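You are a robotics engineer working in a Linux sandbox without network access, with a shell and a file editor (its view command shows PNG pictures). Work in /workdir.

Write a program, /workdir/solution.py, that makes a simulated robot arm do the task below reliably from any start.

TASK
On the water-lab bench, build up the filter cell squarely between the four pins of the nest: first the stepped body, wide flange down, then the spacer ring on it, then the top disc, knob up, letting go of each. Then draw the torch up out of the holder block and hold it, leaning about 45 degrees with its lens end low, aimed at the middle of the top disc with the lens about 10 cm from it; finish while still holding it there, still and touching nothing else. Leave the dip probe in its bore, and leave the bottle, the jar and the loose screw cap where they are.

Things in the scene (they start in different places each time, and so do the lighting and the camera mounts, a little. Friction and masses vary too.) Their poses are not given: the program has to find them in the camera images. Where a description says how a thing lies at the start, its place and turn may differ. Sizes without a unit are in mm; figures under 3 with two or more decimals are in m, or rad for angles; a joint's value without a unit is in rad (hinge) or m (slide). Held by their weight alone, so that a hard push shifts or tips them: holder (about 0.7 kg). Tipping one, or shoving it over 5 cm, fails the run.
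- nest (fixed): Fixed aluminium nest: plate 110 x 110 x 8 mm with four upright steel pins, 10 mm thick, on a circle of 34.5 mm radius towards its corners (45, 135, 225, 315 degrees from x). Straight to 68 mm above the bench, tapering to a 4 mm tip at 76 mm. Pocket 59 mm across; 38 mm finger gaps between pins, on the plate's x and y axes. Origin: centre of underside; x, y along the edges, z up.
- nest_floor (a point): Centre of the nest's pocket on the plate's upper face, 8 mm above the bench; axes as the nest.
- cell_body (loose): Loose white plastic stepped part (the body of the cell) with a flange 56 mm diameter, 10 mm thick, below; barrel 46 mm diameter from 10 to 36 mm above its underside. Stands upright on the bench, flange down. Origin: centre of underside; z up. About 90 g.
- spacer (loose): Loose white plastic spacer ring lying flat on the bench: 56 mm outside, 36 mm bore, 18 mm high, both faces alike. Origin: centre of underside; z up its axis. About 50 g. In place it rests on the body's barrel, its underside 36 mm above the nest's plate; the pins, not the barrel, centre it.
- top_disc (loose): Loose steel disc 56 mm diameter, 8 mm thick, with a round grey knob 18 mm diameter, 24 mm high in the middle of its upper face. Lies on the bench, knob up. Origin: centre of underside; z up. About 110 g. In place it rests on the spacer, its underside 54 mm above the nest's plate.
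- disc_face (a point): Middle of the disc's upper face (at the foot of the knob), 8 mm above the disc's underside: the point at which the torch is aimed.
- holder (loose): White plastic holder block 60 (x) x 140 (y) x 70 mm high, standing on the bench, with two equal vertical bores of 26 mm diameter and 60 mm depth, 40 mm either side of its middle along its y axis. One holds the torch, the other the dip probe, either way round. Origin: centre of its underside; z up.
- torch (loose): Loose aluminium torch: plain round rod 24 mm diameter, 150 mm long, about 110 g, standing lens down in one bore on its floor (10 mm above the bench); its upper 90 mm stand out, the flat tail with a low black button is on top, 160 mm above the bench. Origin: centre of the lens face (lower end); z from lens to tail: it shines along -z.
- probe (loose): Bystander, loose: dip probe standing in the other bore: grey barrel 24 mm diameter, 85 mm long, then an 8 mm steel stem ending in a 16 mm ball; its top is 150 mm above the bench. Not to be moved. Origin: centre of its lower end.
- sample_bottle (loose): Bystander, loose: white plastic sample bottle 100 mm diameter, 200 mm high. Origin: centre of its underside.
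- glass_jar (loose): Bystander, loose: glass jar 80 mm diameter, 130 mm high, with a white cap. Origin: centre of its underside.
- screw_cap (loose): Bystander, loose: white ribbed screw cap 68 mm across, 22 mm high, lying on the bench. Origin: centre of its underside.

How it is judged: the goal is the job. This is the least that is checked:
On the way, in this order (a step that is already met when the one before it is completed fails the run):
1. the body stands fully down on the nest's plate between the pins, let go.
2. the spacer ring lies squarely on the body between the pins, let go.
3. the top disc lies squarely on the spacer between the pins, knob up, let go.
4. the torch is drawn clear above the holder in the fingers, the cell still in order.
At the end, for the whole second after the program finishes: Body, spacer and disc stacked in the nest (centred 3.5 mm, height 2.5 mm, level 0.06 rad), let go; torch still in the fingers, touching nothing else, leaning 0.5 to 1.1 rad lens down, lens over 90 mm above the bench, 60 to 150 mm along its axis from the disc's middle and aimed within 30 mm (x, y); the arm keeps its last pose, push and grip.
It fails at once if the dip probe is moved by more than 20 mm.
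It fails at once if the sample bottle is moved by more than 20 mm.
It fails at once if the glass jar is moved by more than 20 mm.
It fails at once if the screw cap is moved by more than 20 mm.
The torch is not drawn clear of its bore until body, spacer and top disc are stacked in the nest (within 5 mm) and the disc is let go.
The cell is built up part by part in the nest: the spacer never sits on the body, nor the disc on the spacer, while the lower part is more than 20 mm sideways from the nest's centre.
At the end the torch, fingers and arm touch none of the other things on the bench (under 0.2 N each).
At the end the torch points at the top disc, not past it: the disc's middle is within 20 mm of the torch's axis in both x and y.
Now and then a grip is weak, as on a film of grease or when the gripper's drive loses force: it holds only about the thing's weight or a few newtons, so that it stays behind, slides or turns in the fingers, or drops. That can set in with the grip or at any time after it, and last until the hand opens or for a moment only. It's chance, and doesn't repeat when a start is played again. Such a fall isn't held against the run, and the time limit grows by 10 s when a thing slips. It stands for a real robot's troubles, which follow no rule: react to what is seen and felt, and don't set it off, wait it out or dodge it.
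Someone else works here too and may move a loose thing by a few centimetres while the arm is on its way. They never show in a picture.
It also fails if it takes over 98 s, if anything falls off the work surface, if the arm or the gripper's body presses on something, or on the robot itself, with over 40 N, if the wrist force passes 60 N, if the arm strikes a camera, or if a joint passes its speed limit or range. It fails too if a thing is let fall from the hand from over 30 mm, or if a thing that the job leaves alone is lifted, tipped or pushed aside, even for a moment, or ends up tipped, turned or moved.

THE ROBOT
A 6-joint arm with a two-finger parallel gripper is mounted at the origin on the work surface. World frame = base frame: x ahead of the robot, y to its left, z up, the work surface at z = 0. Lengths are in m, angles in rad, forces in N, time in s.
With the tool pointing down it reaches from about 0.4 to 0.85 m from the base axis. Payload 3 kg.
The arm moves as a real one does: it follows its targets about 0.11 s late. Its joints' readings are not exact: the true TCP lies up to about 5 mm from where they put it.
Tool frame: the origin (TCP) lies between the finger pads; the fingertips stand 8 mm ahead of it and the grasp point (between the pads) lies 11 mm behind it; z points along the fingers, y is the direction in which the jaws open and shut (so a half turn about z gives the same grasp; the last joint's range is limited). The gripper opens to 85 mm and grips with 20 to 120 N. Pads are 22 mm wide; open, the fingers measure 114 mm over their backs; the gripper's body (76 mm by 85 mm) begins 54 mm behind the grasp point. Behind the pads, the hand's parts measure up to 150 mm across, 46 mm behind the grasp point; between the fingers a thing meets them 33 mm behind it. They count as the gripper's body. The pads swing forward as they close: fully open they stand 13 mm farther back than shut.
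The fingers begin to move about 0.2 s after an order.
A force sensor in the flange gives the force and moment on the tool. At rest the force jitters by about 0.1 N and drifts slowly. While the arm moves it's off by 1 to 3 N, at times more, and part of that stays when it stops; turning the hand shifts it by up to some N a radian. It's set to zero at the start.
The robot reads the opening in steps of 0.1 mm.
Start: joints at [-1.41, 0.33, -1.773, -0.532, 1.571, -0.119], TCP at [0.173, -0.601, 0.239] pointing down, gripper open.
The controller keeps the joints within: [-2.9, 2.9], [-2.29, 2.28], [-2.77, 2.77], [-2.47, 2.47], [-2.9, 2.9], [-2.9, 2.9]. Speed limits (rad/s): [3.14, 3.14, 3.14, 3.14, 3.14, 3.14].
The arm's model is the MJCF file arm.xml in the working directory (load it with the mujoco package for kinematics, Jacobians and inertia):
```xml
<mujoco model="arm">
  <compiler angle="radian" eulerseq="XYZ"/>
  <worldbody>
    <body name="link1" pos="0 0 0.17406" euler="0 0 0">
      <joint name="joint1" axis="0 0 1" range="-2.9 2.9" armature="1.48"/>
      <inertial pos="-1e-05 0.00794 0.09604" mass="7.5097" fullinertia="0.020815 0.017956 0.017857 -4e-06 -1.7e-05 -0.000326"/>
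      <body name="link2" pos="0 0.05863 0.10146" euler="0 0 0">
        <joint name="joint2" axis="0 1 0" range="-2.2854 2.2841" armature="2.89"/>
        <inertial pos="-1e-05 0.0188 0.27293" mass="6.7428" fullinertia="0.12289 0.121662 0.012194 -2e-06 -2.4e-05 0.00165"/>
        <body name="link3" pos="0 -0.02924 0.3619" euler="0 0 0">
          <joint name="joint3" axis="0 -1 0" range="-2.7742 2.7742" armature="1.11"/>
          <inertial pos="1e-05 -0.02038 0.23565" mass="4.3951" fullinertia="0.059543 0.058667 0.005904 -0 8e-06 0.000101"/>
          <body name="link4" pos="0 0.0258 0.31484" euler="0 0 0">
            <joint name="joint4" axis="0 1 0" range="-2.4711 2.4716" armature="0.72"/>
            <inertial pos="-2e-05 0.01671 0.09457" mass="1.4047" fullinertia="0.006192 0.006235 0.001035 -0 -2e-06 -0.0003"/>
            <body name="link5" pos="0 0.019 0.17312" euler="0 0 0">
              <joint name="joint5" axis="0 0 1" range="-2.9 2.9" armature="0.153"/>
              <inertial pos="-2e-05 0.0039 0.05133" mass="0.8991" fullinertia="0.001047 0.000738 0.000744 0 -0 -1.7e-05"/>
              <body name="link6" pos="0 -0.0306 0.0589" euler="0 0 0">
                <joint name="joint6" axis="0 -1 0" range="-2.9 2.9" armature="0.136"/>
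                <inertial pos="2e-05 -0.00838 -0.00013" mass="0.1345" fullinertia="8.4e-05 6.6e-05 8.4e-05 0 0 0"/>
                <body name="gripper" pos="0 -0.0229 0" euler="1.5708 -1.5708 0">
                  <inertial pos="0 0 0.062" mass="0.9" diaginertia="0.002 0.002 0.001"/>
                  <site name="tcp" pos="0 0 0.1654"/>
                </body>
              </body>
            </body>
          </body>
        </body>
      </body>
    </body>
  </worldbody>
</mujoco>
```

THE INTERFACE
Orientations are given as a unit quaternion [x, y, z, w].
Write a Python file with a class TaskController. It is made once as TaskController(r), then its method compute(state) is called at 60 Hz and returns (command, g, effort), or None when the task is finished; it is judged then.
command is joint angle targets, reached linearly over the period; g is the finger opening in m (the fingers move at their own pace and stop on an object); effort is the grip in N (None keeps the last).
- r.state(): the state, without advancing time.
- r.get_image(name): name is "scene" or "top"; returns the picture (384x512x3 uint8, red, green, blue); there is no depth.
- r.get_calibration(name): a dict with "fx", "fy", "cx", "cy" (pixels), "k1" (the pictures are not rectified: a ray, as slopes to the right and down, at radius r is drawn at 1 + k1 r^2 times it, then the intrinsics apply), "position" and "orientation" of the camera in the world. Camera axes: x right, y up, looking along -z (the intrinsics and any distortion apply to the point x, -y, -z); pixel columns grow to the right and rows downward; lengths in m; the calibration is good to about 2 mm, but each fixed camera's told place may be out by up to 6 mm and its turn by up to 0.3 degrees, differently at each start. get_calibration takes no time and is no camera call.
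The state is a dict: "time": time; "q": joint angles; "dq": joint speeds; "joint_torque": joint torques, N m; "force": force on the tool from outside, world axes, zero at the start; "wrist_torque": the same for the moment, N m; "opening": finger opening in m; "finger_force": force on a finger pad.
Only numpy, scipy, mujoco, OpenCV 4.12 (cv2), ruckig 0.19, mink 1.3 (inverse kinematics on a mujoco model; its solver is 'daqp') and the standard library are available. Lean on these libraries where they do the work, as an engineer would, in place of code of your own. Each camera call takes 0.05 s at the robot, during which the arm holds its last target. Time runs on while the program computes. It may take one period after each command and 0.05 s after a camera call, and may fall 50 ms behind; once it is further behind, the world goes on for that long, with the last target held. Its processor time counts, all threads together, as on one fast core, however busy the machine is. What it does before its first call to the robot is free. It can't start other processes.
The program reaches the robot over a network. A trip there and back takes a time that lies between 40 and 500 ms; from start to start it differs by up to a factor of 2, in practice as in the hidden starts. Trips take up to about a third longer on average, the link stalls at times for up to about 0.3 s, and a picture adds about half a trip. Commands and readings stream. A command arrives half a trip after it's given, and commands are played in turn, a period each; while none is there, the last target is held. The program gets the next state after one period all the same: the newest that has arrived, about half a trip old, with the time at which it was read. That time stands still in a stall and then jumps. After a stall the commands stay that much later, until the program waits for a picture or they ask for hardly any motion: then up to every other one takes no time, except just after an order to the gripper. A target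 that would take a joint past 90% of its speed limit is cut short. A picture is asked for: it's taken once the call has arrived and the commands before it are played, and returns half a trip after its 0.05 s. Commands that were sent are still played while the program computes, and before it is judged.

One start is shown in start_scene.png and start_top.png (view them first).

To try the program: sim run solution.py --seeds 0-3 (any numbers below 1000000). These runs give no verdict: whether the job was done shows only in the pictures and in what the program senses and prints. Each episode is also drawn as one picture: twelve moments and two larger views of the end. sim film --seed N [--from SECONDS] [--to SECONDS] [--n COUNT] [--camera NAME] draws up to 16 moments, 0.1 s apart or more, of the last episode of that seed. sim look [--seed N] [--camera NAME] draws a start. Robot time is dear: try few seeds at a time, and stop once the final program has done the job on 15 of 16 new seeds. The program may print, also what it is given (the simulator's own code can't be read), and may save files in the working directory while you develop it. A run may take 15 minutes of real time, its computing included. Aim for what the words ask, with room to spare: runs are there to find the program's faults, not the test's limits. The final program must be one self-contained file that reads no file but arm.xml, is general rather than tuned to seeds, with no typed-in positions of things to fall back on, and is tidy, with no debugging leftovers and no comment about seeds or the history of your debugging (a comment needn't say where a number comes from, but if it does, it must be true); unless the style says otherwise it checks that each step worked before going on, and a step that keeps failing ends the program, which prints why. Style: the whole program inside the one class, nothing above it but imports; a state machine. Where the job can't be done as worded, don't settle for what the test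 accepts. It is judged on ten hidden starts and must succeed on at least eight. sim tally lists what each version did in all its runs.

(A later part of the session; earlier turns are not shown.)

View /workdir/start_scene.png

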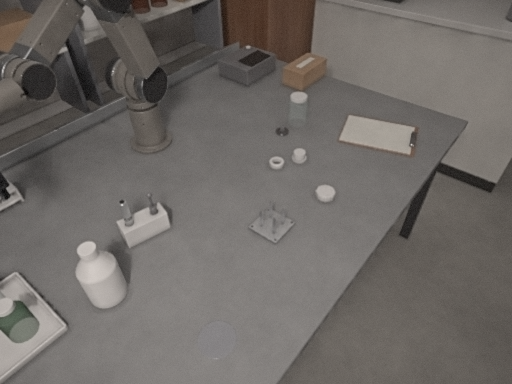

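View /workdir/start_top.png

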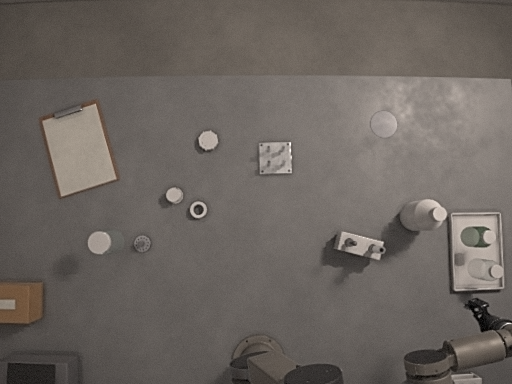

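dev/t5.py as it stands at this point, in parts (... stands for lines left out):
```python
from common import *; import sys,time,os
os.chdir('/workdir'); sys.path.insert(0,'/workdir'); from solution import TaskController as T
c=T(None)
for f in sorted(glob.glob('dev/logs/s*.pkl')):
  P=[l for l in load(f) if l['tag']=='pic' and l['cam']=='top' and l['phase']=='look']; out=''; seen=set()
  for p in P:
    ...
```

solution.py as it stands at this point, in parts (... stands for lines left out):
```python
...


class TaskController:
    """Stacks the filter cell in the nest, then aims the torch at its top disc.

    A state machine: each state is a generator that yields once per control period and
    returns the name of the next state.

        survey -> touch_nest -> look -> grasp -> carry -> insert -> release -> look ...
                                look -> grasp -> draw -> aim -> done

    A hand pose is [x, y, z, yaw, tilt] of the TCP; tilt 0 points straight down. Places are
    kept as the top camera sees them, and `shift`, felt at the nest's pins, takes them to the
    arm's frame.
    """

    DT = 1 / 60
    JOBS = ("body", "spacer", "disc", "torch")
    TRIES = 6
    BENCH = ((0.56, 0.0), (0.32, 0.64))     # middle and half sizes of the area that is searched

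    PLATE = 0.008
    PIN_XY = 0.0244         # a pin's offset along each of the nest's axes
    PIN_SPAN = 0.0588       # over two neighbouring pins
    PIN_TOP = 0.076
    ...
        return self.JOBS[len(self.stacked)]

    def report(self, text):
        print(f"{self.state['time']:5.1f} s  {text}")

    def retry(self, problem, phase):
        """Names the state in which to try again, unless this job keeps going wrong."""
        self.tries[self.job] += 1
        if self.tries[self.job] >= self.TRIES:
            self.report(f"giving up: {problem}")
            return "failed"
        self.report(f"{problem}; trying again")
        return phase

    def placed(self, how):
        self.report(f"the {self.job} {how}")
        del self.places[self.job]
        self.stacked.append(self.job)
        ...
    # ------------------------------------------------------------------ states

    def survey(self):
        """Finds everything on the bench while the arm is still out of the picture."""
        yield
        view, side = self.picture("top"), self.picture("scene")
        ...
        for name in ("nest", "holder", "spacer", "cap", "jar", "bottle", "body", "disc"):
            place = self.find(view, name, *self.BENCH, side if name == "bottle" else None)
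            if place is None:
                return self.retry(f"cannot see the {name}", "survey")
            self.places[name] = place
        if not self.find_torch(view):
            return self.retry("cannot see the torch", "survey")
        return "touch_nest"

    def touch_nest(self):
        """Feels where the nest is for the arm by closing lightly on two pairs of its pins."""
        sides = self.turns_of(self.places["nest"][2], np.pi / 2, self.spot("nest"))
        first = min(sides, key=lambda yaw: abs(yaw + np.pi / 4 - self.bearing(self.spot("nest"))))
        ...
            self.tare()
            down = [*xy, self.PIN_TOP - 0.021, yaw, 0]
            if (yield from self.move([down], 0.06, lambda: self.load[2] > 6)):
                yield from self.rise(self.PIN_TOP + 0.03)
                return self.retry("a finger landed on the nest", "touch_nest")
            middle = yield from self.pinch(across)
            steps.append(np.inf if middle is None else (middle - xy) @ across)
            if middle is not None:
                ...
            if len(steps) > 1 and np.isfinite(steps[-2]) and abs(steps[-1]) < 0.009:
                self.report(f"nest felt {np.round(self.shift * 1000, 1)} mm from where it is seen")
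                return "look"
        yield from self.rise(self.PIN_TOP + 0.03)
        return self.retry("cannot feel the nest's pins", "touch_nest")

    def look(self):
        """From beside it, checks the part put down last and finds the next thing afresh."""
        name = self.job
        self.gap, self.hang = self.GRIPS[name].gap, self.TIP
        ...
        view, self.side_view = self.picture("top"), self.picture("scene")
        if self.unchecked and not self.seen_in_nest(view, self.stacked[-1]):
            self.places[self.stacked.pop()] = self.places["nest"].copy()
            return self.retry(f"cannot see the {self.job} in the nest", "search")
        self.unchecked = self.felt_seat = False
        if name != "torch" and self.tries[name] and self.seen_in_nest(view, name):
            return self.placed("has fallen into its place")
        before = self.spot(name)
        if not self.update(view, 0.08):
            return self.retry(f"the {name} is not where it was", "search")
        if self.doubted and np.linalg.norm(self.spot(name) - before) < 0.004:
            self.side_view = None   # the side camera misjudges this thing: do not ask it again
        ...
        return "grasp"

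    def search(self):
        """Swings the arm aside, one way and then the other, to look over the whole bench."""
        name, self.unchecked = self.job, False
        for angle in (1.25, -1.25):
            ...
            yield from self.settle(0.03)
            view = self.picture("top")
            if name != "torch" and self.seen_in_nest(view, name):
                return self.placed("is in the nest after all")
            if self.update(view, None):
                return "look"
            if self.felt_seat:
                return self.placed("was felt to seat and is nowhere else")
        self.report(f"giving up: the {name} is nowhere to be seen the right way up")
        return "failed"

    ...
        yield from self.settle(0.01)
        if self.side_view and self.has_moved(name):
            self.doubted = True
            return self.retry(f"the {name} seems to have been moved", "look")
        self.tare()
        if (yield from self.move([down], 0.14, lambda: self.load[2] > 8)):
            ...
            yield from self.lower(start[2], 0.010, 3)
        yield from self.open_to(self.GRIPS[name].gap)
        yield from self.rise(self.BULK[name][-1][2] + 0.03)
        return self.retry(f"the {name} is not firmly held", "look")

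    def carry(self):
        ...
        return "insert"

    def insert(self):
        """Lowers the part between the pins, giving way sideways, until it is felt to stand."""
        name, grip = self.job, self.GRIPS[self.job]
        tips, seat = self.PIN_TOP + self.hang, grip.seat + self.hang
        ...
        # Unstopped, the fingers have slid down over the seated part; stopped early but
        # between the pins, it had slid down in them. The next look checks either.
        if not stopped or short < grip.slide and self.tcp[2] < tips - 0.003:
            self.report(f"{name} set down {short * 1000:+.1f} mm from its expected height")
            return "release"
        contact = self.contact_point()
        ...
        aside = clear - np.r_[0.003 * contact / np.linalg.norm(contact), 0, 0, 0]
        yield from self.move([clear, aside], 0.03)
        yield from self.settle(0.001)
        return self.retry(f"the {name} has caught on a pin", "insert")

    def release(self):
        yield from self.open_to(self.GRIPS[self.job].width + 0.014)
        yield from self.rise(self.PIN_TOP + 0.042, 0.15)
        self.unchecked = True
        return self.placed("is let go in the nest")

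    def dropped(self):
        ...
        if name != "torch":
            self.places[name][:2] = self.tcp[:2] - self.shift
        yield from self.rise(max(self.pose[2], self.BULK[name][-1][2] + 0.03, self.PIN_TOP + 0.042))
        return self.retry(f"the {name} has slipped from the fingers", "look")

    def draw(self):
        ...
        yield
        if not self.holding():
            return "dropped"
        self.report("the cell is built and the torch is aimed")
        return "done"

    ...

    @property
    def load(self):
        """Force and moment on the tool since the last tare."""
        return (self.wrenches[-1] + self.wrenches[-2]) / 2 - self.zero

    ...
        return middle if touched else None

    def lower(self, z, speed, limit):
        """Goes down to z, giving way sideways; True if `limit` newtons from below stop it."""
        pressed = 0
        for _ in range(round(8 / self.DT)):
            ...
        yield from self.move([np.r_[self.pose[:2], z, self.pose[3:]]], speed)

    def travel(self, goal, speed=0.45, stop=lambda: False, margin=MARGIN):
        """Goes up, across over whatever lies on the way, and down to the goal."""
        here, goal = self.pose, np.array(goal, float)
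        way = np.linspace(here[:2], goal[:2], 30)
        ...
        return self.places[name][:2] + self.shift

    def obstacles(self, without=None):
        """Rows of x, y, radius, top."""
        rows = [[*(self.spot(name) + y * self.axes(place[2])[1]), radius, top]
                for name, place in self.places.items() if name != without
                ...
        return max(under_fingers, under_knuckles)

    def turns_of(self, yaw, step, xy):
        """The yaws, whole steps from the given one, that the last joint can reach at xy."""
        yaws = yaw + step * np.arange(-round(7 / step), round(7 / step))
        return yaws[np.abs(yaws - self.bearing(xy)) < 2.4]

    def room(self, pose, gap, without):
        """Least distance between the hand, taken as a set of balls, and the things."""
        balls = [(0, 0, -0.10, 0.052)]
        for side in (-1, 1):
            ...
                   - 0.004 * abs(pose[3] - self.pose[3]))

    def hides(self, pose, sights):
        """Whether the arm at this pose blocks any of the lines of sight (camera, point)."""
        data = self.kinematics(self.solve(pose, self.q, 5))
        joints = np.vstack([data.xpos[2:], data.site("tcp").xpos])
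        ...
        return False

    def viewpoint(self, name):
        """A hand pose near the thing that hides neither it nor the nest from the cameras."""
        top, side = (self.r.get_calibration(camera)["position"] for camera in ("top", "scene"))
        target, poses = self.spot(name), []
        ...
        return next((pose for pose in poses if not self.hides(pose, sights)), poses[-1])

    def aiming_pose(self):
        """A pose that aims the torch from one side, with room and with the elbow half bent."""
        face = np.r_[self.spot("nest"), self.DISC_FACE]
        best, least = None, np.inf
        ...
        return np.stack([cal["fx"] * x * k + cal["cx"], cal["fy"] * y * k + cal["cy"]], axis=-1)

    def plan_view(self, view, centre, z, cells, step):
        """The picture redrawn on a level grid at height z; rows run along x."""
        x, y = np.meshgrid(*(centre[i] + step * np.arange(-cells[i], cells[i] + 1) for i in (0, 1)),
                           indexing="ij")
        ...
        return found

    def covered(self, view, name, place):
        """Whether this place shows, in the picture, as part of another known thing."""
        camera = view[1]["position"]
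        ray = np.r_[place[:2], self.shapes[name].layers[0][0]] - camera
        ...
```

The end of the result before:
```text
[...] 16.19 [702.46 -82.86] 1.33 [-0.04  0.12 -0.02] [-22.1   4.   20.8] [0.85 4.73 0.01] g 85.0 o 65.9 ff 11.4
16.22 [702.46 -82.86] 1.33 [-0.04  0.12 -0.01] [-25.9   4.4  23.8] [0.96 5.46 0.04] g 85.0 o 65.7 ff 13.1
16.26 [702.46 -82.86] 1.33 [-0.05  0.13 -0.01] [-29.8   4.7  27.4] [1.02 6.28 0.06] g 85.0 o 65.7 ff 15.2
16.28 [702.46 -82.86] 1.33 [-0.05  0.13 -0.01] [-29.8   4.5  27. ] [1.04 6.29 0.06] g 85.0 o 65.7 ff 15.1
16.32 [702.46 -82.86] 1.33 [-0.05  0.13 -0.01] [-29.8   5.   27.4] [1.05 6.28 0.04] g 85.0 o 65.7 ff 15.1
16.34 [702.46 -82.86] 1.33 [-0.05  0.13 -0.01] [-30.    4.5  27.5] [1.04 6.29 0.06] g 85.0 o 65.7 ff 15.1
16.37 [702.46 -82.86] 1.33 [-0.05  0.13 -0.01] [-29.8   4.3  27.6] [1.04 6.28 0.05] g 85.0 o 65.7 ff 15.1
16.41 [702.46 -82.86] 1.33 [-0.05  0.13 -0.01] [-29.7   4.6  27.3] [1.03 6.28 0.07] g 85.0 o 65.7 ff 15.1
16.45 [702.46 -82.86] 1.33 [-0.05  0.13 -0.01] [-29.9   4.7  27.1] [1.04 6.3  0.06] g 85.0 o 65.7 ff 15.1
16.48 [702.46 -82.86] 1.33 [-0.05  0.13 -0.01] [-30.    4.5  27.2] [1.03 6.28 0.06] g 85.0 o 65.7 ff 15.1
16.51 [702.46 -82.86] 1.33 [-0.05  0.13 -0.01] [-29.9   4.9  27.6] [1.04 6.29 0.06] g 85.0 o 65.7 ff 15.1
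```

```bash
cd /workdir; cat > solution.py <<'E'
import collections
import types

import cv2
import mink
import mujoco
import numpy as np
import ruckig
from scipy.spatial.transform import Rotation


class TaskController:
    """Stacks the filter cell in the nest, then aims the torch at its top disc.

    A state machine: each state is a generator that yields once per control period and
    returns the name of the next state.

        survey -> touch_nest -> look
        each part:  look -> approach -> grip -> carry -> insert -> release -> look
        the torch:  look -> approach -> grip -> draw -> aim -> done
        mishaps:    dropped -> look;  look -> search -> look or failed

    A hand pose is [x, y, z, yaw, tilt] of the TCP; tilt 0 points straight down, and the hand
    tilts in the plane of its jaws. Places (x, y, yaw) are kept as the top camera sees them;
    `shift`, felt at the nest's pins, takes them to the arm's own frame.
    """

    DT = 1 / 60
    JOBS = ("body", "spacer", "disc", "torch")
    TRIES = 7                               # mishaps per job before giving up
    BENCH = ((0.56, 0.0), (0.32, 0.64))     # middle and half sizes of the area that is searched

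    PLATE = 0.008
    PIN_XY = 0.0244         # a pin's offset along each of the nest's axes
    PIN_SPAN = 0.0588       # over two neighbouring pins
    PIN_TOP = 0.076
    PIN_TAPER = 0.008
    DISC_FACE = 0.070       # above the bench, in the finished cell
    TORCH_FOOT = 0.010      # the lens above the bench, in the holder
    AIM_RANGE = 0.102
    AIM_TILT = np.pi / 4

    TIP = 0.008             # shut fingertips ahead of the TCP
    SENSOR = 0.188          # force sensor behind the TCP
    OPEN = 0.085
    EFFORT = 20.0
    MARGIN = 0.025          # kept above things that are passed over

    # width: where it is gripped; gap: opening on the way in; tcp: TCP height for the grip;
    # slide: how far it can slide in the fingers; trial: first lift, from which it can be set
    # straight back; seat: height of its underside in the finished cell.
    GRIPS = {
        "body": types.SimpleNamespace(
            width=0.046, gap=0.076, tcp=0.026, slide=0.018, trial=0.008, seat=0.008),
        "spacer": types.SimpleNamespace(
            width=0.056, gap=0.080, tcp=0.0095, slide=0.014, trial=0.008, seat=0.044),
        "disc": types.SimpleNamespace(
            width=0.018, gap=0.050, tcp=0.0225, slide=0.019, trial=0.008, seat=0.062),
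        "torch": types.SimpleNamespace(
            width=0.024, gap=0.054, tcp=0.132, slide=0.036, trial=0.028, seat=None),
    }

    # Upright cylinders around each thing: (offset along its y axis, radius, top).
    BULK = {
        "nest": [(0, 0.075, 0.008), (0, 0.040, 0.076)],
        "holder": [(-0.04, 0.042, 0.07), (0.04, 0.042, 0.07),
                   (-0.04, 0.013, 0.15), (0.04, 0.013, 0.15)],
        "torch": [(0, 0.013, 0.162)],
        "body": [(0, 0.028, 0.036)],
        "spacer": [(0, 0.028, 0.018)],
        "disc": [(0, 0.028, 0.008), (0, 0.009, 0.032)],
        "cap": [(0, 0.034, 0.022)],
        "jar": [(0, 0.040, 0.130)],
        "bottle": [(0, 0.050, 0.165), (0, 0.026, 0.200)],
    }

    def __init__(self, r):
        cv2.setNumThreads(1)
        self.r = r
        self.model = mujoco.MjModel.from_xml_path("arm.xml")
        self.data = mujoco.MjData(self.model)
        self.config = mink.Configuration(self.model)
        self.task = mink.FrameTask("tcp", "site", position_cost=1.0, orientation_cost=0.3)
        self.limits = [mink.ConfigurationLimit(self.model, min_distance_from_limits=0.02)]
        self.profiler = ruckig.Ruckig(1)
        self.shapes = self.make_shapes()

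        self.state = self.tcp = None            # as read
        self.pose = self.q = None               # as commanded
        self.gap = self.OPEN
        self.wrenches = collections.deque(maxlen=8)
        self.zero = np.zeros(6)

        self.places = {}
        self.shift = np.zeros(2)
        self.stacked = []
        self.hang = self.TIP        # how far the hand or its load reaches below the TCP
        self.side_view = None       # the side camera's picture from the last look
        self.doubted = False        # that camera has reported the thing as moved
        self.unchecked = False      # the last part has not yet been seen in the nest
        self.felt_seat = False      # it was felt to stand at the right height
        self.tries = collections.Counter()
        self.enter("survey")

    # ------------------------------------------------------------------ state machine

    def compute(self, state):
        self.state = state
        self.wrenches.append(np.r_[state["force"], state["wrist_torque"]])
        site = self.kinematics(state["q"]).site("tcp")
        self.tcp = site.xpos.copy()
        if self.q is None:
            self.q = np.array(state["q"])
            self.pose = np.r_[self.tcp, np.arctan2(site.xmat[3], site.xmat[0]), 0.0]
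        while self.activity:
            try:
                next(self.activity)
            except StopIteration as end:
                self.enter(end.value)
            else:
                self.q = self.solve(self.pose, self.q, 2)
                return self.q, self.gap, self.EFFORT
        return None

    def enter(self, phase):
        self.phase = phase
        self.activity = None if phase in ("done", "failed") else getattr(self, phase)()

    @property
    def job(self):
        return self.JOBS[len(self.stacked)]

    def report(self, text):
        print(f"{self.state['time']:5.1f} s  {text}")

    def retry(self, problem, phase):
        """Names the state in which to try again, unless this job keeps going wrong."""
        self.tries[self.job] += 1
        if self.tries[self.job] >= self.TRIES:
            self.report(f"giving up: {problem}")
            return "failed"
        self.report(f"{problem}; trying again")
        return phase

    def placed(self, how):
        self.report(f"the {self.job} {how}")
        del self.places[self.job]
        self.stacked.append(self.job)
        return "look"

    # ------------------------------------------------------------------ states

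    def survey(self):
        """Finds everything on the bench while the arm is still out of the picture."""
        yield
        view, side = self.picture("top"), self.picture("scene")
        self.places = {}
        for name in ("nest", "holder", "spacer", "cap", "jar", "bottle", "body", "disc"):
            place = self.find(view, name, *self.BENCH, side if name == "bottle" else None)
            if place is None:
                return self.retry(f"cannot see the {name}", "survey")
            self.places[name] = place
        if not self.find_torch(view):
            return self.retry("cannot see the torch", "survey")
        return "touch_nest"

    def touch_nest(self):
        """Feels where the nest is for the arm by closing lightly on two pairs of its pins."""
        nest = self.places["nest"]
        first = min(self.turns_of(nest[2], np.pi / 2, nest),
                    key=lambda yaw: abs(yaw - self.bearing(nest)))
        steps = []
        for yaw in (first, first + np.pi / 2) * 2:
            along, across = self.axes(yaw)
            xy = self.spot("nest") + self.PIN_XY * along
            above = np.r_[xy, self.PIN_TOP + 0.014, yaw, 0]
            if steps:
                yield from self.move([self.at_height(above[2]), above])
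            else:
                yield from self.travel(above)
            yield from self.settle(0.004)
            self.tare()
            if (yield from self.move([self.at_height(self.PIN_TOP - 0.021)], 0.05, self.bumped)):
                yield from self.rise(self.PIN_TOP + 0.03)
                self.shift -= 0.005 * np.sign(self.contact_point() @ across) * -across
                return self.retry("a finger has landed on a pin", "touch_nest")
            middle = yield from self.pinch(across)
            steps.append(np.inf if middle is None else (middle - xy) @ across)
            if middle is not None:
                self.shift += steps[-1] * across
            # A pinch counts if the pads were squarely on the pins, which the next one shows.
            if len(steps) > 1 and np.isfinite(steps[-2]) and abs(steps[-1]) < 0.009:
                self.report(f"the nest is felt {np.round(self.shift * 1000, 1)} mm from where seen")
                return "look"
        return self.retry("cannot feel the nest's pins", "touch_nest")

    def look(self):
        """From beside it, checks the part put down last and finds the next thing afresh."""
        name = self.job
        self.gap, self.hang = self.GRIPS[name].gap, self.TIP
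        yield from self.travel(self.viewpoint(name))
        yield from self.settle(0.03)
        view, self.side_view = self.picture("top"), self.picture("scene")
        if self.unchecked and not self.seen_in_nest(view, self.stacked[-1]):
            self.places[self.stacked.pop()] = self.places["nest"].copy()
            return self.retry(f"cannot see the {self.job} in the nest", "search")
        self.unchecked = self.felt_seat = False
        if name != "torch" and self.tries[name] and self.seen_in_nest(view, name):
            return self.placed("has fallen into its place")
        before = self.spot(name)
        if not self.update(view, 0.08):
            return self.retry(f"the {name} is not where it was", "search")
        if self.doubted and np.linalg.norm(self.spot(name) - before) < 0.004:
            self.side_view = None   # it was a false alarm: do not ask that camera again
        self.doubted = False
        return "approach"

    def search(self):
        """Swings the arm aside, one way and then the other, to look over the whole bench."""
        name, self.unchecked = self.job, False
        for angle in (1.2, -1.2):
            yield from self.travel([*0.45 * self.axes(angle)[0], 0.25, angle + 1.0, 0])
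            yield from self.settle(0.03)
            view = self.picture("top")
            if name != "torch" and self.seen_in_nest(view, name):
                return self.placed("is in the nest after all")
            if self.update(view, None):
                return "look"
            if self.felt_seat:
                return self.placed("was felt to seat and is nowhere else")
        self.report(f"giving up: the {name} is nowhere to be seen the right way up")
        return "failed"

    def approach(self):
        """Brings the open fingers around the thing, after a last check from the side."""
        name, grip = self.job, self.GRIPS[self.job]
        xy, top = self.spot(name), self.BULK[name][-1][2]
        poses = [[*xy, self.floor() + grip.tcp, yaw, 0] for yaw in self.turns_of(0, np.pi / 18, xy)]
        # Places are least sure across the line from the nest, so let the jaws centre that way.
        down = self.roomiest(poses, grip.gap, name, self.bearing(xy - self.spot("nest")))
        yield from self.travel(np.r_[xy, top + 0.075, down[3:]])
        yield from self.settle(0.01)
        if self.side_view and self.has_moved(name):
            self.doubted = True
            return self.retry(f"the {name} seems to have been moved", "look")
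        self.tare()
        if (yield from self.move([down], 0.14, self.bumped)):
            yield from self.rise(top + 0.075)
            return self.retry(f"a finger has landed on something by the {name}", "look")
        return "grip"

    def grip(self):
        """Closes and lifts a little; what is not firmly held is set back and gripped anew."""
        name, grip, start = self.job, self.GRIPS[self.job], self.pose.copy()
        yield from self.settle(0.001)
        self.gap = 0.0
        yield from self.wait(1.2, lambda: not self.slack())
        yield from self.wait(0.1)
        self.hang = self.tcp[2] - (self.TORCH_FOOT if name == "torch" else self.floor())
        if self.holding():
            if not (yield from self.move([self.at_height(start[2] + grip.trial)], 0.04, self.slack)):
                yield from self.wait(0.25, self.slack)
                if self.holding() and not self.slack():
                    return "draw" if name == "torch" else "carry"
            yield from self.settle(0.002)
            self.tare()
            yield from self.lower(start[2], 0.010, 3)
        if self.holding():
            yield from self.open_to(grip.width + 0.016)
            yield from self.move([start], 0.05)
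            return self.retry(f"the {name} is not firmly held", "grip")
        yield from self.rise(self.BULK[name][-1][2] + 0.03, 0.1)
        return self.retry(f"the {name} is not in the fingers", "look")

    def carry(self):
        xy, grip = self.spot("nest"), self.GRIPS[self.job]
        poses = [[*xy, grip.seat + self.hang, yaw, 0]
                 for yaw in self.turns_of(self.places["nest"][2], np.pi / 2, xy)]
        above = self.roomiest(poses, grip.width + 0.014, "nest", np.pi / 2)
        above[2] = self.PIN_TOP + self.hang + 0.012
        if (yield from self.travel(above, 0.35, self.lost)):
            return "dropped"
        yield from self.settle(0.0015)
        return "insert"

    def insert(self):
        """Lowers the part between the pins, giving way sideways, until it is felt to stand."""
        name, grip = self.job, self.GRIPS[self.job]
        tips, seat = self.PIN_TOP + self.hang, grip.seat + self.hang
        self.tare()
        # Slowly over the pins' tapers, and wherever a part that has slid may meet its seat.
        for z, speed, limit in ((tips + 0.001, 0.012, 5), (tips - self.PIN_TAPER, 0.008, 5),
                                (seat + grip.slide, 0.030, 5), (seat + 0.001, 0.010, 4),
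                                (seat - 0.003, 0.003, 2.5)):
            stopped = z < self.pose[2] and (yield from self.lower(z, speed, limit))
            if stopped:
                break
        if self.lost():
            return "dropped"
        short = self.tcp[2] - seat
        self.felt_seat = stopped and short < 0.002
        # Not stopped: a weak grip has let the fingers slide down over the seated part. Stopped
        # early, but between the pins: it had slid down in them. The next look checks either.
        if not stopped or short < grip.slide and self.tcp[2] < tips - 0.003:
            self.report(f"{name} set down {short * 1000:+.1f} mm from its expected height")
            return "release"
        contact = self.contact_point()
        clear = self.at_height(self.tcp[2] + 0.004)
        aside = clear - np.r_[0.003 * contact / np.linalg.norm(contact), 0, 0, 0]
        yield from self.move([clear, aside], 0.03)
        yield from self.settle(0.001)
        return self.retry(f"the {name} has caught on a pin", "insert")

    def release(self):
        yield from self.open_to(self.GRIPS[self.job].width + 0.014)
        yield from self.rise(self.PIN_TOP + 0.042, 0.15)
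        self.unchecked = True
        return self.placed("is let go in the nest")

    def draw(self):
        """Pulls the torch straight up: slowly out of its bore, then clear of the probe."""
        over_probe = self.BULK["holder"][-1][2] + self.GRIPS["torch"].slide + self.MARGIN
        for lens, speed in ((0.075, 0.05), (over_probe, 0.25)):
            if (yield from self.move([self.at_height(lens + self.hang)], speed, self.lost)):
                return "dropped"
        return "aim"

    def aim(self):
        """Holds the torch to the disc, and makes up for it if it has shifted in the fingers."""
        goal = self.aiming_pose()
        over = np.r_[goal[:2], max(self.pose[2], goal[2] + 0.05), goal[3:]]
        if (yield from self.move([over, goal], 0.3, self.lost)):
            return "dropped"
        yield from self.settle(0.002)
        slide, turn = self.torch_in_hand(self.picture("top"))
        if slide or turn:
            self.report(f"the torch has slid {slide * 1000:.0f} mm and turned {turn:.2f} rad")
            sideways, _, ahead = self.rotation(goal).T
            reach = self.AIM_RANGE + self.hang + slide
            goal[:3] -= slide * ahead + reach * np.tan(turn) * sideways
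            yield from self.move([goal], 0.1, self.lost)
        yield from self.settle(0.001)
        yield from self.wait(0.2)
        if self.lost():
            return "dropped"
        self.report("the cell is built and the torch is aimed")
        return "done"

    def dropped(self):
        name = self.job
        if name != "torch":
            self.places[name][:2] = self.tcp[:2] - self.shift
        top = max(self.BULK[name][-1][2], self.PIN_TOP)
        yield from self.rise(max(self.pose[2], top + 0.042), 0.15)
        return self.retry(f"the {name} has slipped from the fingers", "look")

    # ------------------------------------------------------------------ touch

    def tare(self):
        self.zero = np.mean(self.wrenches, axis=0)

    @property
    def load(self):
        """Force and moment on the tool since the last tare."""
        return (self.wrenches[-1] + self.wrenches[-2]) / 2 - self.zero

    def bumped(self):
        return self.load[2] > 7

    def holding(self):
        return abs(self.state["opening"] - self.GRIPS[self.job].width) < 0.005

    def lost(self):
        return not self.holding()

    def slack(self):
        return self.state["finger_force"] < 0.7 * self.EFFORT

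    def contact_point(self):
        """Where the hand or its load is being pressed from below, sideways from the TCP."""
        fx, fy, fz, mx, my, _ = self.load
        depth = self.SENSOR + self.hang
        return np.array([-depth * fx - my, mx - depth * fy]) / max(fz, 1.0)

    def open_to(self, gap):
        self.gap = gap
        yield from self.wait(1.5, lambda: self.state["opening"] > gap - 0.005)

    def pinch(self, across):
        """Closes slowly until a finger meets a pin; returns the middle of the pair, or None."""
        def touching():
            return self.state["finger_force"] > 0.2

        for _ in range(round(7 / self.DT)):
            if touching() or self.state["opening"] < self.PIN_SPAN - 0.002:
                break
            if self.state["finger_force"] < 0.05:
                self.tare()
            self.gap = max(self.gap - 0.006 * self.DT, self.state["opening"] - 0.0025)
            yield
        self.gap, middle = self.OPEN, None
        if touching():
            # The fingers obey late and press on for a moment, which shows which one touched.
            yield from self.wait(0.2, lambda: self.state["finger_force"] > 1.5)
            spare = (self.state["opening"] - self.PIN_SPAN) / 2
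            middle = self.tcp[:2] + np.sign(self.load[:2] @ across) * spare * across
        yield from self.wait(1.0, lambda: self.state["opening"] > 0.075 and not touching())
        return middle

    def lower(self, z, speed, limit):
        """Goes down to z, giving way sideways; True if `limit` newtons from below stop it."""
        pressed = 0
        for _ in range(round(8 / self.DT)):
            if self.lost():
                break
            side, up = self.load[:2], self.load[2]
            size = np.linalg.norm(side)
            # Targets lead the arm only a little: its joints stick, and the link may stall.
            lead = self.pose[:3] - self.tcp
            if size > 3 and lead[:2] @ side / size < min(0.0002 * size, 0.002):
                self.pose[:2] += side / size * 0.005 * self.DT
            pressed = pressed + 1 if up > limit + 0.6 * size else 0
            if pressed:
                self.pose[2] = max(self.pose[2], self.tcp[2] - 0.0003)
                if pressed > 4:
                    break
            elif up < 12 and size < 15 and -lead[2] < 0.0008 + 0.22 * speed:
                self.pose[2] = max(self.pose[2] - speed * self.DT, z)
                if self.pose[2] == z:
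                    return False
            yield
        return True

    # ------------------------------------------------------------------ motion

    def kinematics(self, q):
        self.data.qpos[:] = q
        mujoco.mj_kinematics(self.model, self.data)
        return self.data

    def solve(self, pose, q, rounds):
        turn = mink.SO3.from_matrix(self.rotation(pose))
        self.task.set_target(mink.SE3.from_rotation_and_translation(turn, np.array(pose[:3])))
        self.config.update(q)
        for _ in range(rounds):
            step = mink.solve_ik(self.config, [self.task], 1.0, "daqp", 1e-4, limits=self.limits)
            self.config.integrate_inplace(step, 1.0)
        return self.config.q

    @staticmethod
    def rotation(pose):
        return Rotation.from_euler("ZX", [pose[3], np.pi + pose[4]]).as_matrix()

    @staticmethod
    def axes(yaw):
        return np.array([[np.cos(yaw), np.sin(yaw)], [-np.sin(yaw), np.cos(yaw)]])

    @staticmethod
    def bearing(xy):
        return np.arctan2(xy[1], xy[0])

    def to_polar(self, pose):
        return np.r_[np.linalg.norm(pose[:2]), self.bearing(pose), pose[2:]]

    def from_polar(self, polar):
        return np.r_[polar[0] * self.axes(polar[1])[0], polar[2:]]

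    def at_height(self, z):
        return np.r_[self.pose[:2], z, self.pose[3:]]

    def wait(self, seconds, until=lambda: False):
        for _ in range(round(seconds / self.DT)):
            if until():
                return
            yield

    def settle(self, tolerance):
        yield from self.wait(1.5, lambda: np.linalg.norm(self.tcp - self.pose[:3]) < tolerance)

    def move(self, poses, speed=0.45, stop=lambda: False):
        """Goes through the poses in arcs about the base, with rounded corners; True if stopped."""
        corners = np.array([self.to_polar(pose) for pose in (self.pose, *poses)])
        legs, start, end = [], 0.0, 0.0
        for leg in np.diff(corners, axis=0):
            length = np.linalg.norm(leg[:3] * [1, corners[:, 0].max(), 1]) + 1e-6
            angle = abs(leg[3] - leg[1]) + abs(leg[4]) + 1e-6
            if length < 1e-4 and angle < 1e-3:
                continue
            limits, profile = ruckig.InputParameter(1), ruckig.Trajectory(1)
            limits.target_position = [1.0]
            limits.max_velocity = [min(speed / length, 1.6 / angle)]
            limits.max_acceleration = [min(1.4 / length, 5.0 / angle)]
            limits.max_jerk = [8 * limits.max_acceleration[0]]
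            self.profiler.calculate(limits, profile)
            legs.append((start, leg, profile))
            end = max(end, start + profile.duration)
            start = max(start, end - 0.2)
        clock, rate, stopped = 0.0, 1.0, False
        while clock < end and rate > 0:
            stopped = stopped or stop()
            rate -= stopped * self.DT * 1.5 / speed
            clock += max(rate, 0) * self.DT
            self.pose = self.from_polar(corners[0] + sum(
                leg * profile.at_time(np.clip(clock - t, 0, profile.duration))[0][0]
                for t, leg, profile in legs))
            yield
        return stopped

    def rise(self, z, speed=0.3):
        yield from self.move([self.at_height(z)], speed)

    def travel(self, goal, speed=0.45, stop=lambda: False):
        """Goes up, across over whatever lies on the way, and down to the goal."""
        z = self.top_between(self.pose, goal) + self.hang + self.MARGIN
        z = max(z, min(self.pose[2], goal[2]))
        over = np.r_[goal[:2], max(z, goal[2]), goal[3:]]
        return (yield from self.move([self.at_height(max(z, self.pose[2])), over, goal], speed, stop))

    # ------------------------------------------------------------------ planning

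    def spot(self, name):
        return self.places[name][:2] + self.shift

    def floor(self):
        """What the next thing stands on: the bench or, after a fall, the nest's plate."""
        return self.PLATE if np.linalg.norm(self.spot(self.job) - self.spot("nest")) < 0.08 else 0.0

    def obstacles(self, without=None):
        """Rows of x, y, radius, top."""
        rows = [[*(self.spot(name) + y * self.axes(place[2])[1]), radius, top]
                for name, place in self.places.items() if name != without
                for y, radius, top in self.BULK[name]]
        if "disc" in self.stacked:
            rows.append([*self.spot("nest"), 0.009, self.DISC_FACE + 0.024])
        return np.array(rows)

    def top_between(self, a, b):
        """The height that the fingertips must clear on the way from a to b."""
        radius, angle = np.linspace(self.to_polar(a[:2]), self.to_polar(b[:2]), 40).T
        way = np.c_[radius * np.cos(angle), radius * np.sin(angle)]
        things = self.obstacles()
        distance = np.linalg.norm(way[:, None] - things[:, :2], axis=2).min(axis=0) - things[:, 2]
        under_fingers = things[distance < 0.07, 3].max(initial=0.0)
        under_knuckles = things[distance < 0.10, 3].max(initial=0.0) - 0.03
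        return max(under_fingers, under_knuckles)

    def turns_of(self, yaw, step, xy):
        """The yaws, whole steps from the given one, that the last joint can reach at xy."""
        yaws = yaw + step * np.arange(-round(7 / step), round(7 / step))
        return yaws[np.abs(yaws - self.bearing(xy)) < 2.4]

    def room(self, pose, gap, without):
        """Least distance between the hand, taken as a set of balls, and the things."""
        balls = [(0, 0, -0.10, 0.052)]
        for side in (-1, 1):
            balls += [(0, side * (gap / 2 + 0.005), z, 0.016) for z in (-0.004, -0.025)]
            balls += [(0, side * (gap / 4 + 0.032), -0.060, 0.024)]
        balls, things = np.array(balls), self.obstacles(without)
        centres = pose[:3] + balls[:, :3] @ self.rotation(pose).T
        beside = np.linalg.norm(centres[:, None, :2] - things[:, :2], axis=2) - things[:, 2]
        above = centres[:, None, 2] - things[:, 3]
        return (np.hypot(beside.clip(0), above.clip(0)) - balls[:, 3:]).min()

    def roomiest(self, poses, gap, without, liked):
        """The pose that leaves the hand room; then, near the liked yaw; then, with least turn."""
        def merit(pose):
            return (min(self.room(pose, gap, without), 0.03) - 0.008 * np.sin(pose[3] - liked) ** 2
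                    - 0.002 * abs(pose[3] - self.pose[3]))

        return max(np.array(poses, float), key=merit)

    def hides(self, pose, sights):
        """Whether the arm at this pose blocks any of the lines of sight (camera, point)."""
        data = self.kinematics(self.solve(pose, self.q, 5))
        joints = np.vstack([data.xpos[2:], data.site("tcp").xpos])
        balls = np.linspace(joints[:-1], joints[1:], 8)
        radii = np.array([0.10, 0.09, 0.06, 0.05, 0.05, 0.06])
        for camera, point in sights:
            ray = (point - camera) / np.linalg.norm(point - camera)
            if (np.linalg.norm(np.cross(balls - camera, ray), axis=2) < radii + 0.04).any():
                return True
        return False

    def viewpoint(self, name):
        """A hand pose near the thing that hides neither it nor the nest from the cameras."""
        top, side = (self.r.get_calibration(camera)["position"] for camera in ("top", "scene"))
        sights = [(top, np.r_[self.spot("nest"), 0.05])]
        for thing in (name, "holder") if name == "torch" else (name,):
            point = np.r_[self.spot(thing), self.BULK[thing][0][2]]
            sights += [(top, point), (side, point)]
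        target, poses = np.r_[self.spot(name), 0.1], []
        for radius in np.linalg.norm(target[:2]) + np.array([-0.2, -0.1, 0.0]):
            for angle in self.bearing(target) + np.arange(-1.0, 1.01, 0.1):
                xy = np.clip(radius, 0.43, 0.7) * self.axes(angle)[0]
                z = max(self.top_between(xy, target) + self.TIP + self.MARGIN, 0.14)
                poses.append(np.r_[xy, z, np.clip(self.pose[3], angle - 2.2, angle + 2.2), 0])
        poses.sort(key=lambda pose: np.linalg.norm(pose[:3] - self.pose[:3])
                   + 2 * np.linalg.norm(pose[:3] - target))
        return next((pose for pose in poses if not self.hides(pose, sights)), poses[-1])

    def aiming_pose(self):
        """A pose that aims the torch from one side, with room and with the elbow half bent."""
        face = np.r_[self.spot("nest"), self.DISC_FACE]
        poses = []
        for heading in self.bearing(face) + np.outer((1, -1), np.radians(range(60, 136, 15))).ravel():
            for sense in (1, -1):
                yaw = (heading - sense * np.pi / 2 + np.pi) % (2 * np.pi) - np.pi
                pose = np.r_[face, yaw, sense * self.AIM_TILT]
                pose[:3] -= (self.AIM_RANGE + self.hang) * self.rotation(pose)[:, 2]
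                if abs(yaw - self.bearing(pose)) < 2.2:
                    poses.append(pose)

        def cost(pose):
            q = self.solve(pose, self.solve((pose + self.pose) / 2, self.q, 3), 6)
            miss = np.linalg.norm(self.kinematics(q).site("tcp").xpos - pose[:3])
            cramp = max(0.05 - self.room(pose, self.GRIPS["torch"].width, "torch"), 0)
            return abs(q[2] + 1.6) + 0.2 * np.abs(q - self.q).sum() + 1000 * miss + 50 * cramp

        return min(poses, key=cost)

    # ------------------------------------------------------------------ vision

    def make_shapes(self):
        """What each thing looks like from above, and the least score at which it is believed.

        A shape is a list of layers (height, points, kind, marks). For a "step", the marks are
        the directions in which an edge gets brighter; for an "edge", the same, but either side
        may be the brighter one; for a "dot", 1 where it is dark and -1 where it is bright.
        """
        def circle(count):
            angles = np.arange(count) * 2 * np.pi / count
            return np.c_[np.cos(angles), np.sin(angles)]

        def rim(z, radius, bright_inside=1, kind="step"):
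            return z, radius * circle(24), kind, -bright_inside * circle(24)

        def dots(z, points, dark):
            return z, points, "dot", np.array(dark)[:, None]

        def oblong(z, half):
            points, marks = [], []
            for axis in (0, 1):
                for side in (-1, 1):
                    for t in np.linspace(-0.85, 0.85, round(half[1 - axis] / 0.009)):
                        points.append(np.roll([side, t], axis) * half)
                        marks.append(np.roll([-side, 0], axis))
            return z, np.array(points), "step", np.array(marks)

        def shape(layers, least, period=0.0, turns=1, step=0.002):
            yaws = np.arange(turns) * period / turns
            return types.SimpleNamespace(layers=layers, least=least, yaws=yaws, step=step)

        screws = 0.046 * np.array([[1, 1], [1, -1], [-1, 1], [-1, -1]])
        bottle = [rim(z, radius, kind="edge") for z, radius in ((0.2, 0.022), (0.126, 0.05), (0, 0.05))]
        # The held torch runs along x from the TCP; seen aslant, its lens end looks rounded.
        length = self.GRIPS["torch"].tcp - self.TORCH_FOOT
        sides = np.array([(x, y) for x in np.linspace(0.02, length, 24) for y in (-0.012, 0.012)])
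        end = circle(24)[np.arange(-4, 5)]
        rod = [(0, sides, "edge", np.sign(sides) * [0, 1])] * 2
        rod.append((0, [length, 0] + 0.012 * end, "edge", end))
        return {
            "nest": shape([dots(0.008, screws, [1] * 4), oblong(0.008, (0.0545, 0.0545))],
                          0.65, np.pi / 2, 18, 0.003),
            "holder": shape([oblong(0.07, (0.03, 0.07))], 0.62, np.pi, 45, 0.003),
            "torch": shape([rim(0.161, 0.006, -1)], 0.42),
            "held torch": shape(rod, 0.45),
            "body": shape([rim(0.036, 0.023)], 0.68),
            "spacer": shape([rim(0.018, 0.0277), rim(0.018, 0.0175, -1)], 0.7),
            "disc": shape([dots(0.008, 0.02 * circle(24), [1, -1] * 12)], 0.47, np.pi / 6, 6),
            "cap": shape([rim(0.022, 0.0327)], 0.5),
            "jar": shape([rim(0.13, 0.0345)], 0.5),
            "bottle": shape(bottle, 0.55),
        }

    def picture(self, camera):
        """A view: the grey picture and its camera."""
        grey = self.r.get_image(camera).astype(np.float32).mean(axis=2)
        return grey, self.r.get_calibration(camera)

    @staticmethod
    def plan_view(view, centre, z, cells, step):
        """The picture redrawn on a level grid at height z; rows run along x."""
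        grey, cal = view
        grid = np.meshgrid(*(c + step * np.arange(-n, n + 1) for c, n in zip(centre, cells)),
                           indexing="ij")
        points = np.stack([*grid, np.full_like(grid[0], z)], axis=-1)
        p = (points - cal["position"]) @ Rotation.from_quat(cal["orientation"]).as_matrix()
        x, y = p[..., 0] / -p[..., 2], p[..., 1] / p[..., 2]
        k = 1 + cal["k1"] * (x * x + y * y)
        pixels = np.stack([cal["fx"] * x * k + cal["cx"], cal["fy"] * y * k + cal["cy"]], axis=-1)
        return cv2.remap(grey, pixels.astype(np.float32), None, cv2.INTER_CUBIC,
                         borderMode=cv2.BORDER_REPLICATE)

    @staticmethod
    def features(plan, step, knee):
        """Maps of edge directions and dark dots, levelled off above a contrast of `knee`."""
        fine, wide, level = (cv2.GaussianBlur(plan, (0, 0), size / step)
                             for size in (0.0012, 0.0035, 0.006))
        gx, gy = (g * (0.003 / step) / (level + 10) for g in np.gradient(fine))
        dot = 2 * (wide - fine) / (level + 10)
        size = np.sqrt(gx * gx + gy * gy + knee * knee)
        faint = gx * gx + gy * gy + knee * knee / 8
        return {"step": (gx / size, gy / size),
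                "edge": ((gx * gx - gy * gy) / faint, 2 * gx * gy / faint),
                "dot": (dot / np.sqrt(dot * dot + knee * knee),)}

    def match(self, view, name, centre, reach, step, yaws, knee=0.08, lift=0.0, count=1):
        """The best places for a shape within reach of the centre, with their scores."""
        layers = self.shapes[name].layers
        cells = np.round(np.broadcast_to(reach, 2) / step).astype(int)
        pad = int(max(np.linalg.norm(layer[1], axis=1).max() for layer in layers) / step) + 3
        rows, columns = 2 * cells + 1
        maps = {z: self.features(self.plan_view(view, centre, z + lift, cells + pad, step), step, knee)
                for z in {layer[0] for layer in layers}}
        scores = np.zeros((len(yaws), rows, columns), np.float32)
        for score, yaw in zip(scores, yaws):
            for z, points, kind, marks in layers:
                offsets = np.round(points @ self.axes(yaw) / step).astype(int) + pad
                if kind != "dot":
                    x, y = (marks @ self.axes(yaw)).T
                    marks = np.c_[x, y] if kind == "step" else np.c_[x * x - y * y, 2 * x * y]
                for (i, j), weights in zip(offsets, (marks / len(points) / len(layers)).tolist()):
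                    for weight, feature in zip(weights, maps[z][kind]):
                        score += weight * feature[i:i + rows, j:j + columns]
        best, found = scores.max(axis=0), []
        for _ in range(count):
            i, j = np.unravel_index(best.argmax(), best.shape)
            xy = centre + step * (np.array([i, j]) - cells)
            found.append((np.r_[xy, yaws[scores[:, i, j].argmax()]], float(best[i, j])))
            cv2.circle(best, (int(j), int(i)), round(0.02 / step), -1, -1)
        return found

    def covered(self, view, name, place):
        """Whether this place shows, in the picture, as part of another known thing."""
        camera = view[1]["position"]
        ray = np.r_[place[:2], self.shapes[name].layers[0][0]] - camera
        for other, at in self.places.items():
            if other == name or {name, other} == {"holder", "torch"}:
                continue
            for y, radius, top in self.BULK[other][other == "nest":]:
                sight = camera + np.outer((np.linspace(0, top, 6) - camera[2]) / ray[2], ray)
                middle = at[:2] + y * self.axes(at[2])[1]
                if np.linalg.norm(sight[:, :2] - middle, axis=1).min() < radius:
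                    return True
        return False

    def find(self, view, name, centre, reach, second_view=None):
        """A thing's place or None: a coarse search, a closer one, then a fine fit."""
        shape, found = self.shapes[name], []
        nudges = np.linspace(-0.06, 0.06, 7) if len(shape.yaws) > 1 else np.zeros(1)
        for place, _ in self.match(view, name, centre, reach, shape.step, shape.yaws, count=8):
            if len(found) < 3 and not self.covered(view, name, place):
                place, score = self.match(view, name, place[:2], 0.003, 0.001, place[2] + nudges)[0]
                if second_view:
                    score += self.match(second_view, name, place[:2], 0.016, 0.002, place[2:])[0][1]
                found.append((score, place))
        score, place = max(found, key=lambda entry: entry[0], default=(0.0, None))
        if score < shape.least:
            return None
        return self.match(view, name, place[:2], 0.002, 0.0005, place[2] + nudges / 2, 0.4)[0][0]

    def find_torch(self, view, side=None):
        """Tells the torch from the probe by its black button; `side` points to its bore, if known."""
        holder = self.places["holder"]
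        bores = [y * self.axes(holder[2])[1] for y in (-0.04, 0.04)]
        found = [self.match(view, "torch", holder[:2] + bore, 0.006, 0.0005, [0.0], 0.6)[0]
                 for bore in bores if side is None or bore @ side > 0]
        place, score = max(found, key=lambda entry: entry[1])
        if score > self.shapes["torch"].least:
            self.places["torch"] = place
        return score > self.shapes["torch"].least

    def update(self, view, reach):
        """Looks again for the things still to be picked up; True if the next one is seen.

        They are sought within reach of where they were or, with no reach, anywhere.
        """
        side, seen = self.spot("torch") - self.spot("holder"), []
        for name in ("holder",) if self.job == "torch" else self.JOBS[len(self.stacked):-1]:
            area = (self.places[name][:2], reach) if reach else self.BENCH
            place = self.find(view, name, *area)
            if place is not None:
                self.places[name] = place
                seen.append(name)
        return self.job in seen or "holder" in seen and self.find_torch(view, side)

    def seen_in_nest(self, view, name):
        shape = self.shapes[name]
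        _, score = self.match(view, name, self.places["nest"][:2], 0.003, 0.001, shape.yaws,
                              lift=self.GRIPS[name].seat)[0]
        return score > 0.75 * shape.least

    def has_moved(self, name):
        """Whether the side camera now shows the thing elsewhere than at the last look."""
        thing = "holder" if name == "torch" else name

        def detail(view, cells):
            plan = self.plan_view(view, self.spot(thing), self.BULK[thing][0][2], (cells, cells), 0.002)
            plan = np.log(plan.clip(0) + 10)
            return cv2.GaussianBlur(plan, (0, 0), 1.2) - cv2.GaussianBlur(plan, (0, 0), 6)

        half = 36 if name == "torch" else 18
        before = detail(self.side_view, half + 10)[10:-10, 10:-10]
        alike = cv2.matchTemplate(detail(self.picture("scene"), half + 25), before, cv2.TM_CCOEFF_NORMED)
        return np.linalg.norm(np.array(cv2.minMaxLoc(alike)[3]) - 25) > 2.5

    def torch_in_hand(self, view):
        """How far the torch has slid out of the fingers and turned in them, if it clearly has."""
        grey, cal = view
        sideways, _, ahead = self.rotation(self.pose).T
        # In this frame the torch lies level, along x, and can be matched like anything else.
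        frame = Rotation.from_matrix(np.c_[ahead, sideways, np.cross(ahead, sideways)]).inv()
        position = frame.apply(cal["position"] + np.r_[self.shift, 0] - self.tcp)
        orientation = (frame * Rotation.from_quat(cal["orientation"])).as_quat()
        view = grey, dict(cal, position=position, orientation=orientation)
        turns = np.arange(-0.24, 0.241, 0.02)
        _, as_gripped = self.match(view, "held torch", (0.0, 0.0), 0.005, 0.001, turns[11:14])[0]
        place, score = self.match(view, "held torch", (0.015, 0.0), (0.02, 0.005), 0.001, turns)[0]
        self.dbg = (as_gripped, score, place)
        if score < max(self.shapes["held torch"].least, as_gripped + 0.12):
            return 0.0, 0.0
        return place[0], place[2]
E
python - <<'E'
s=open('/workdir/solution.py').read()
old='''                yield from self.rise(self.PIN_TOP + 0.03)
                self.shift -= 0.005 * np.sign(self.contact_point() @ across) * -across
'''
new='''                self.shift += 0.006 * np.sign(self.contact_point() @ across) * across
                yield from self.rise(self.PIN_TOP + 0.03)
'''
assert old in s; open('/workdir/solution.py','w').write(s.replace(old,new))
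E
cat > dev/t6.py <<'E'
from common import *; import sys,time,os,types
os.chdir('/workdir'); sys.path.insert(0,'/workdir'); from solution import TaskController as T
c=T(None)
for f in sorted(glob.glob('dev/logs/s*.pkl')):
  A=[l for l in load(f) if l['tag']=='pic']; P=[l for l in A if l['cam']=='top' and l['phase']=='aim']
  if not P: continue
  p=P[-1]; view=(p['im'].astype('f4').mean(2),p['cal']); c.shift=p['shift']; out=''
  for sl,tu in ((0,0),(.02,0),(.01,.1)):
    R=c.rotation(p['cmd']); R2=R@Rot.from_euler('y',-tu).as_matrix(); c.rotation=lambda _:R2; c.pose=p['cmd']; c.tcp=p['cmd'][:3]-sl*R[:,2]
    t=time.time(); r=c.torch_in_hand(view); del c.rotation
    out+=' | %.2f %.2f %s -> %.0f %.2f'%(c.dbg[0],c.dbg[1],(c.dbg[2]*[1e3,1e3,1]),r[0]*1e3,r[1])
  print(f[9:].ljust(8),out,'%.2f'%(time.time()-t))
# moved check
for f in sorted(glob.glob('dev/logs/s*.pkl')):
  A=[l for l in load(f) if l['tag']=='pic' and l['cam']=='scene']; out=''
  for a,b in zip(A,A[1:]):
    if b['phase'] in('grasp','approach'):
      c.places=b['places']; c.shift=b['shift']; c.side_view=(a['im'].astype('f4').mean(2),a['cal'])
      r=''
      for d in ((0,0),(.012,0),(-.008,.009)):
        cal=dict(b['cal'],position=b['cal']['position']+np.r_[d,0]); c.picture=lambda _:(b['im'].astype('f4').mean(2),cal); r+='M' if c.has_moved(b['job']) else '.'
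      out+=' %s:%s'%(b['job'][:2],r)
  print(f[9:].ljust(8),out)
E
cd dev; python t6.py
```

```text
s0.pkl    | 0.60 0.60 [-1.  2. -0.] -> 0 0.00 | 0.46 0.60 [19.  2. -0.] -> 19 -0.00 | 0.34 0.58 [9.  3.  0.1] -> 9 0.10 0.04
s1.pkl    | 0.72 0.72 [-3.   -2.    0.02] -> 0 0.00 | 0.54 0.72 [17.   -2.    0.02] -> 17 0.02 | 0.39 0.71 [8.  1.  0.1] -> 8 0.10 0.03
s10.pkl   | 0.69 0.69 [ 0.    0.   -0.02] -> 0 0.00 | 0.59 0.69 [20.    0.   -0.02] -> 0 0.00 | 0.45 0.71 [10.    3.    0.06] -> 10 0.06 0.04
s11.pkl   | 0.95 0.95 [-3. -1. -0.] -> 0 0.00 | 0.66 0.95 [17. -1. -0.] -> 17 -0.00 | 0.58 0.95 [ 7.   -2.    0.12] -> 7 0.12 0.03
s12.pkl   | 0.96 0.96 [-2.  0. -0.] -> 0 0.00 | 0.71 0.96 [18.  0. -0.] -> 18 -0.00 | 0.58 0.96 [8.  1.  0.1] -> 8 0.10 0.04
s13.pkl   | 0.57 0.57 [-2.   -1.    0.02] -> 0 0.00 | 0.42 0.57 [18.   -1.    0.02] -> 18 0.02 | 0.41 0.59 [8.   0.   0.12] -> 8 0.12 0.04
s14.pkl   | 0.96 0.96 [-3. -1. -0.] -> 0 0.00 | 0.71 0.96 [17. -1. -0.] -> 17 -0.00 | 0.62 0.95 [7.  0.  0.1] -> 7 0.10 0.04
s15.pkl   | 0.77 0.76 [ 3.    0.   -0.02] -> 0 0.00 | 0.69 0.78 [12.    0.   -0.02] -> 0 0.00 | 0.61 0.78 [2.   2.   0.06] -> 2 0.06 0.04
s16.pkl   | 0.86 0.86 [-4. -5. -0.] -> 0 0.00 | 0.67 0.86 [16. -5. -0.] -> 16 -0.00 | 0.74 0.87 [ 7.   -2.    0.08] -> 7 0.08 0.04
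s17.pkl   | 0.74 0.74 [-1.  0. -0.] -> 0 0.00 | 0.47 0.74 [19.  0. -0.] -> 19 -0.00 | 0.40 0.73 [9.   0.   0.12] -> 9 0.12 0.04
s2.pkl    | 0.71 0.71 [-1. -1. -0.] -> 0 0.00 | 0.31 0.71 [19. -1. -0.] -> 19 -0.00 | 0.43 0.71 [9.  0.  0.1] -> 9 0.10 0.04
s3.pkl    | 0.66 0.66 [ 3.  2. -0.] -> 0 0.00 | 0.48 0.66 [23.  2. -0.] -> 23 -0.00 | 0.35 0.66 [18.   3.   0.1] -> 18 0.10 0.03
s4.pkl    | 0.74 0.74 [-5. -1. -0.] -> 0 0.00 | 0.66 0.74 [15. -1. -0.] -> 0 0.00 | 0.55 0.74 [5.  0.  0.1] -> 5 0.10 0.04
s5.pkl    | 0.71 0.71 [ 2. -5. -0.] -> 0 0.00 | 0.33 0.71 [22. -5. -0.] -> 22 -0.00 | 0.39 0.72 [12.   -5.    0.12] -> 12 0.12 0.03
s6.pkl    | 0.41 0.41 [-1. -2. -0.] -> 0 0.00 | 0.28 0.41 [19. -2. -0.] -> 0 0.00 | 0.22 0.40 [8.   4.   0.06] -> 0 0.00 0.03
s7.pkl    | 0.59 0.59 [-1. -1. -0.] -> 0 0.00 | 0.44 0.59 [19. -1. -0.] -> 19 -0.00 | 0.46 0.60 [9.  0.  0.1] -> 9 0.10 0.03
s8.pkl    | 0.91 0.91 [-4.    0.    0.02] -> 0 0.00 | 0.66 0.91 [16.    0.    0.02] -> 16 0.02 | 0.52 0.91 [6.   1.   0.12] -> 6 0.12 0.03
s9.pkl    | 0.82 0.82 [-1.  1. -0.] -> 0 0.00 | 0.46 0.82 [19.  1. -0.] -> 19 -0.00 | 0.33 0.82 [10.   2.   0.1] -> 10 0.10 0.05
s0.pkl    bo:MMM bo:.MM sp:.MM di:.MM di:.MM to:.MM
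s1.pkl    bo:.MM sp:MMM sp:.MM di:MMM di:.MM to:.MM
s10.pkl   bo:.MM sp:.MM di:.MM to:.MM
s11.pkl   bo:.MM sp:.MM di:.MM to:.MM
s12.pkl   bo:.MM sp:.MM di:.MM to:.MM
s13.pkl   bo:.MM sp:.MM di:.MM to:.MM
s14.pkl   bo:.MM bo:.MM sp:.MM di:.MM di:.MM to:.MM
s15.pkl   bo:.MM sp:.MM di:.MM to:.MM
s16.pkl   bo:.MM sp:.MM di:.MM to:.MM
s17.pkl   bo:.MM sp:.MM di:.MM to:.MM
s2.pkl    bo:MMM bo:.MM sp:.MM di:.MM to:.MM
s3.pkl    bo:.MM sp:.MM di:.MM to:.MM
s4.pkl    bo:.MM sp:.MM di:.MM to:.MM
s5.pkl    bo:.MM sp:.MM di:.MM to:.MM
s6.pkl    bo:.MM sp:.MM di:.MM to:.MM
s7.pkl    bo:.MM sp:.MM sp:.MM di:.MM to:.MM
s8.pkl    bo:MMM bo:.MM sp:.MM di:.MM di:.MM to:.MM
s9.pkl    bo:.MM sp:.MM di:.MM to:.MM
```

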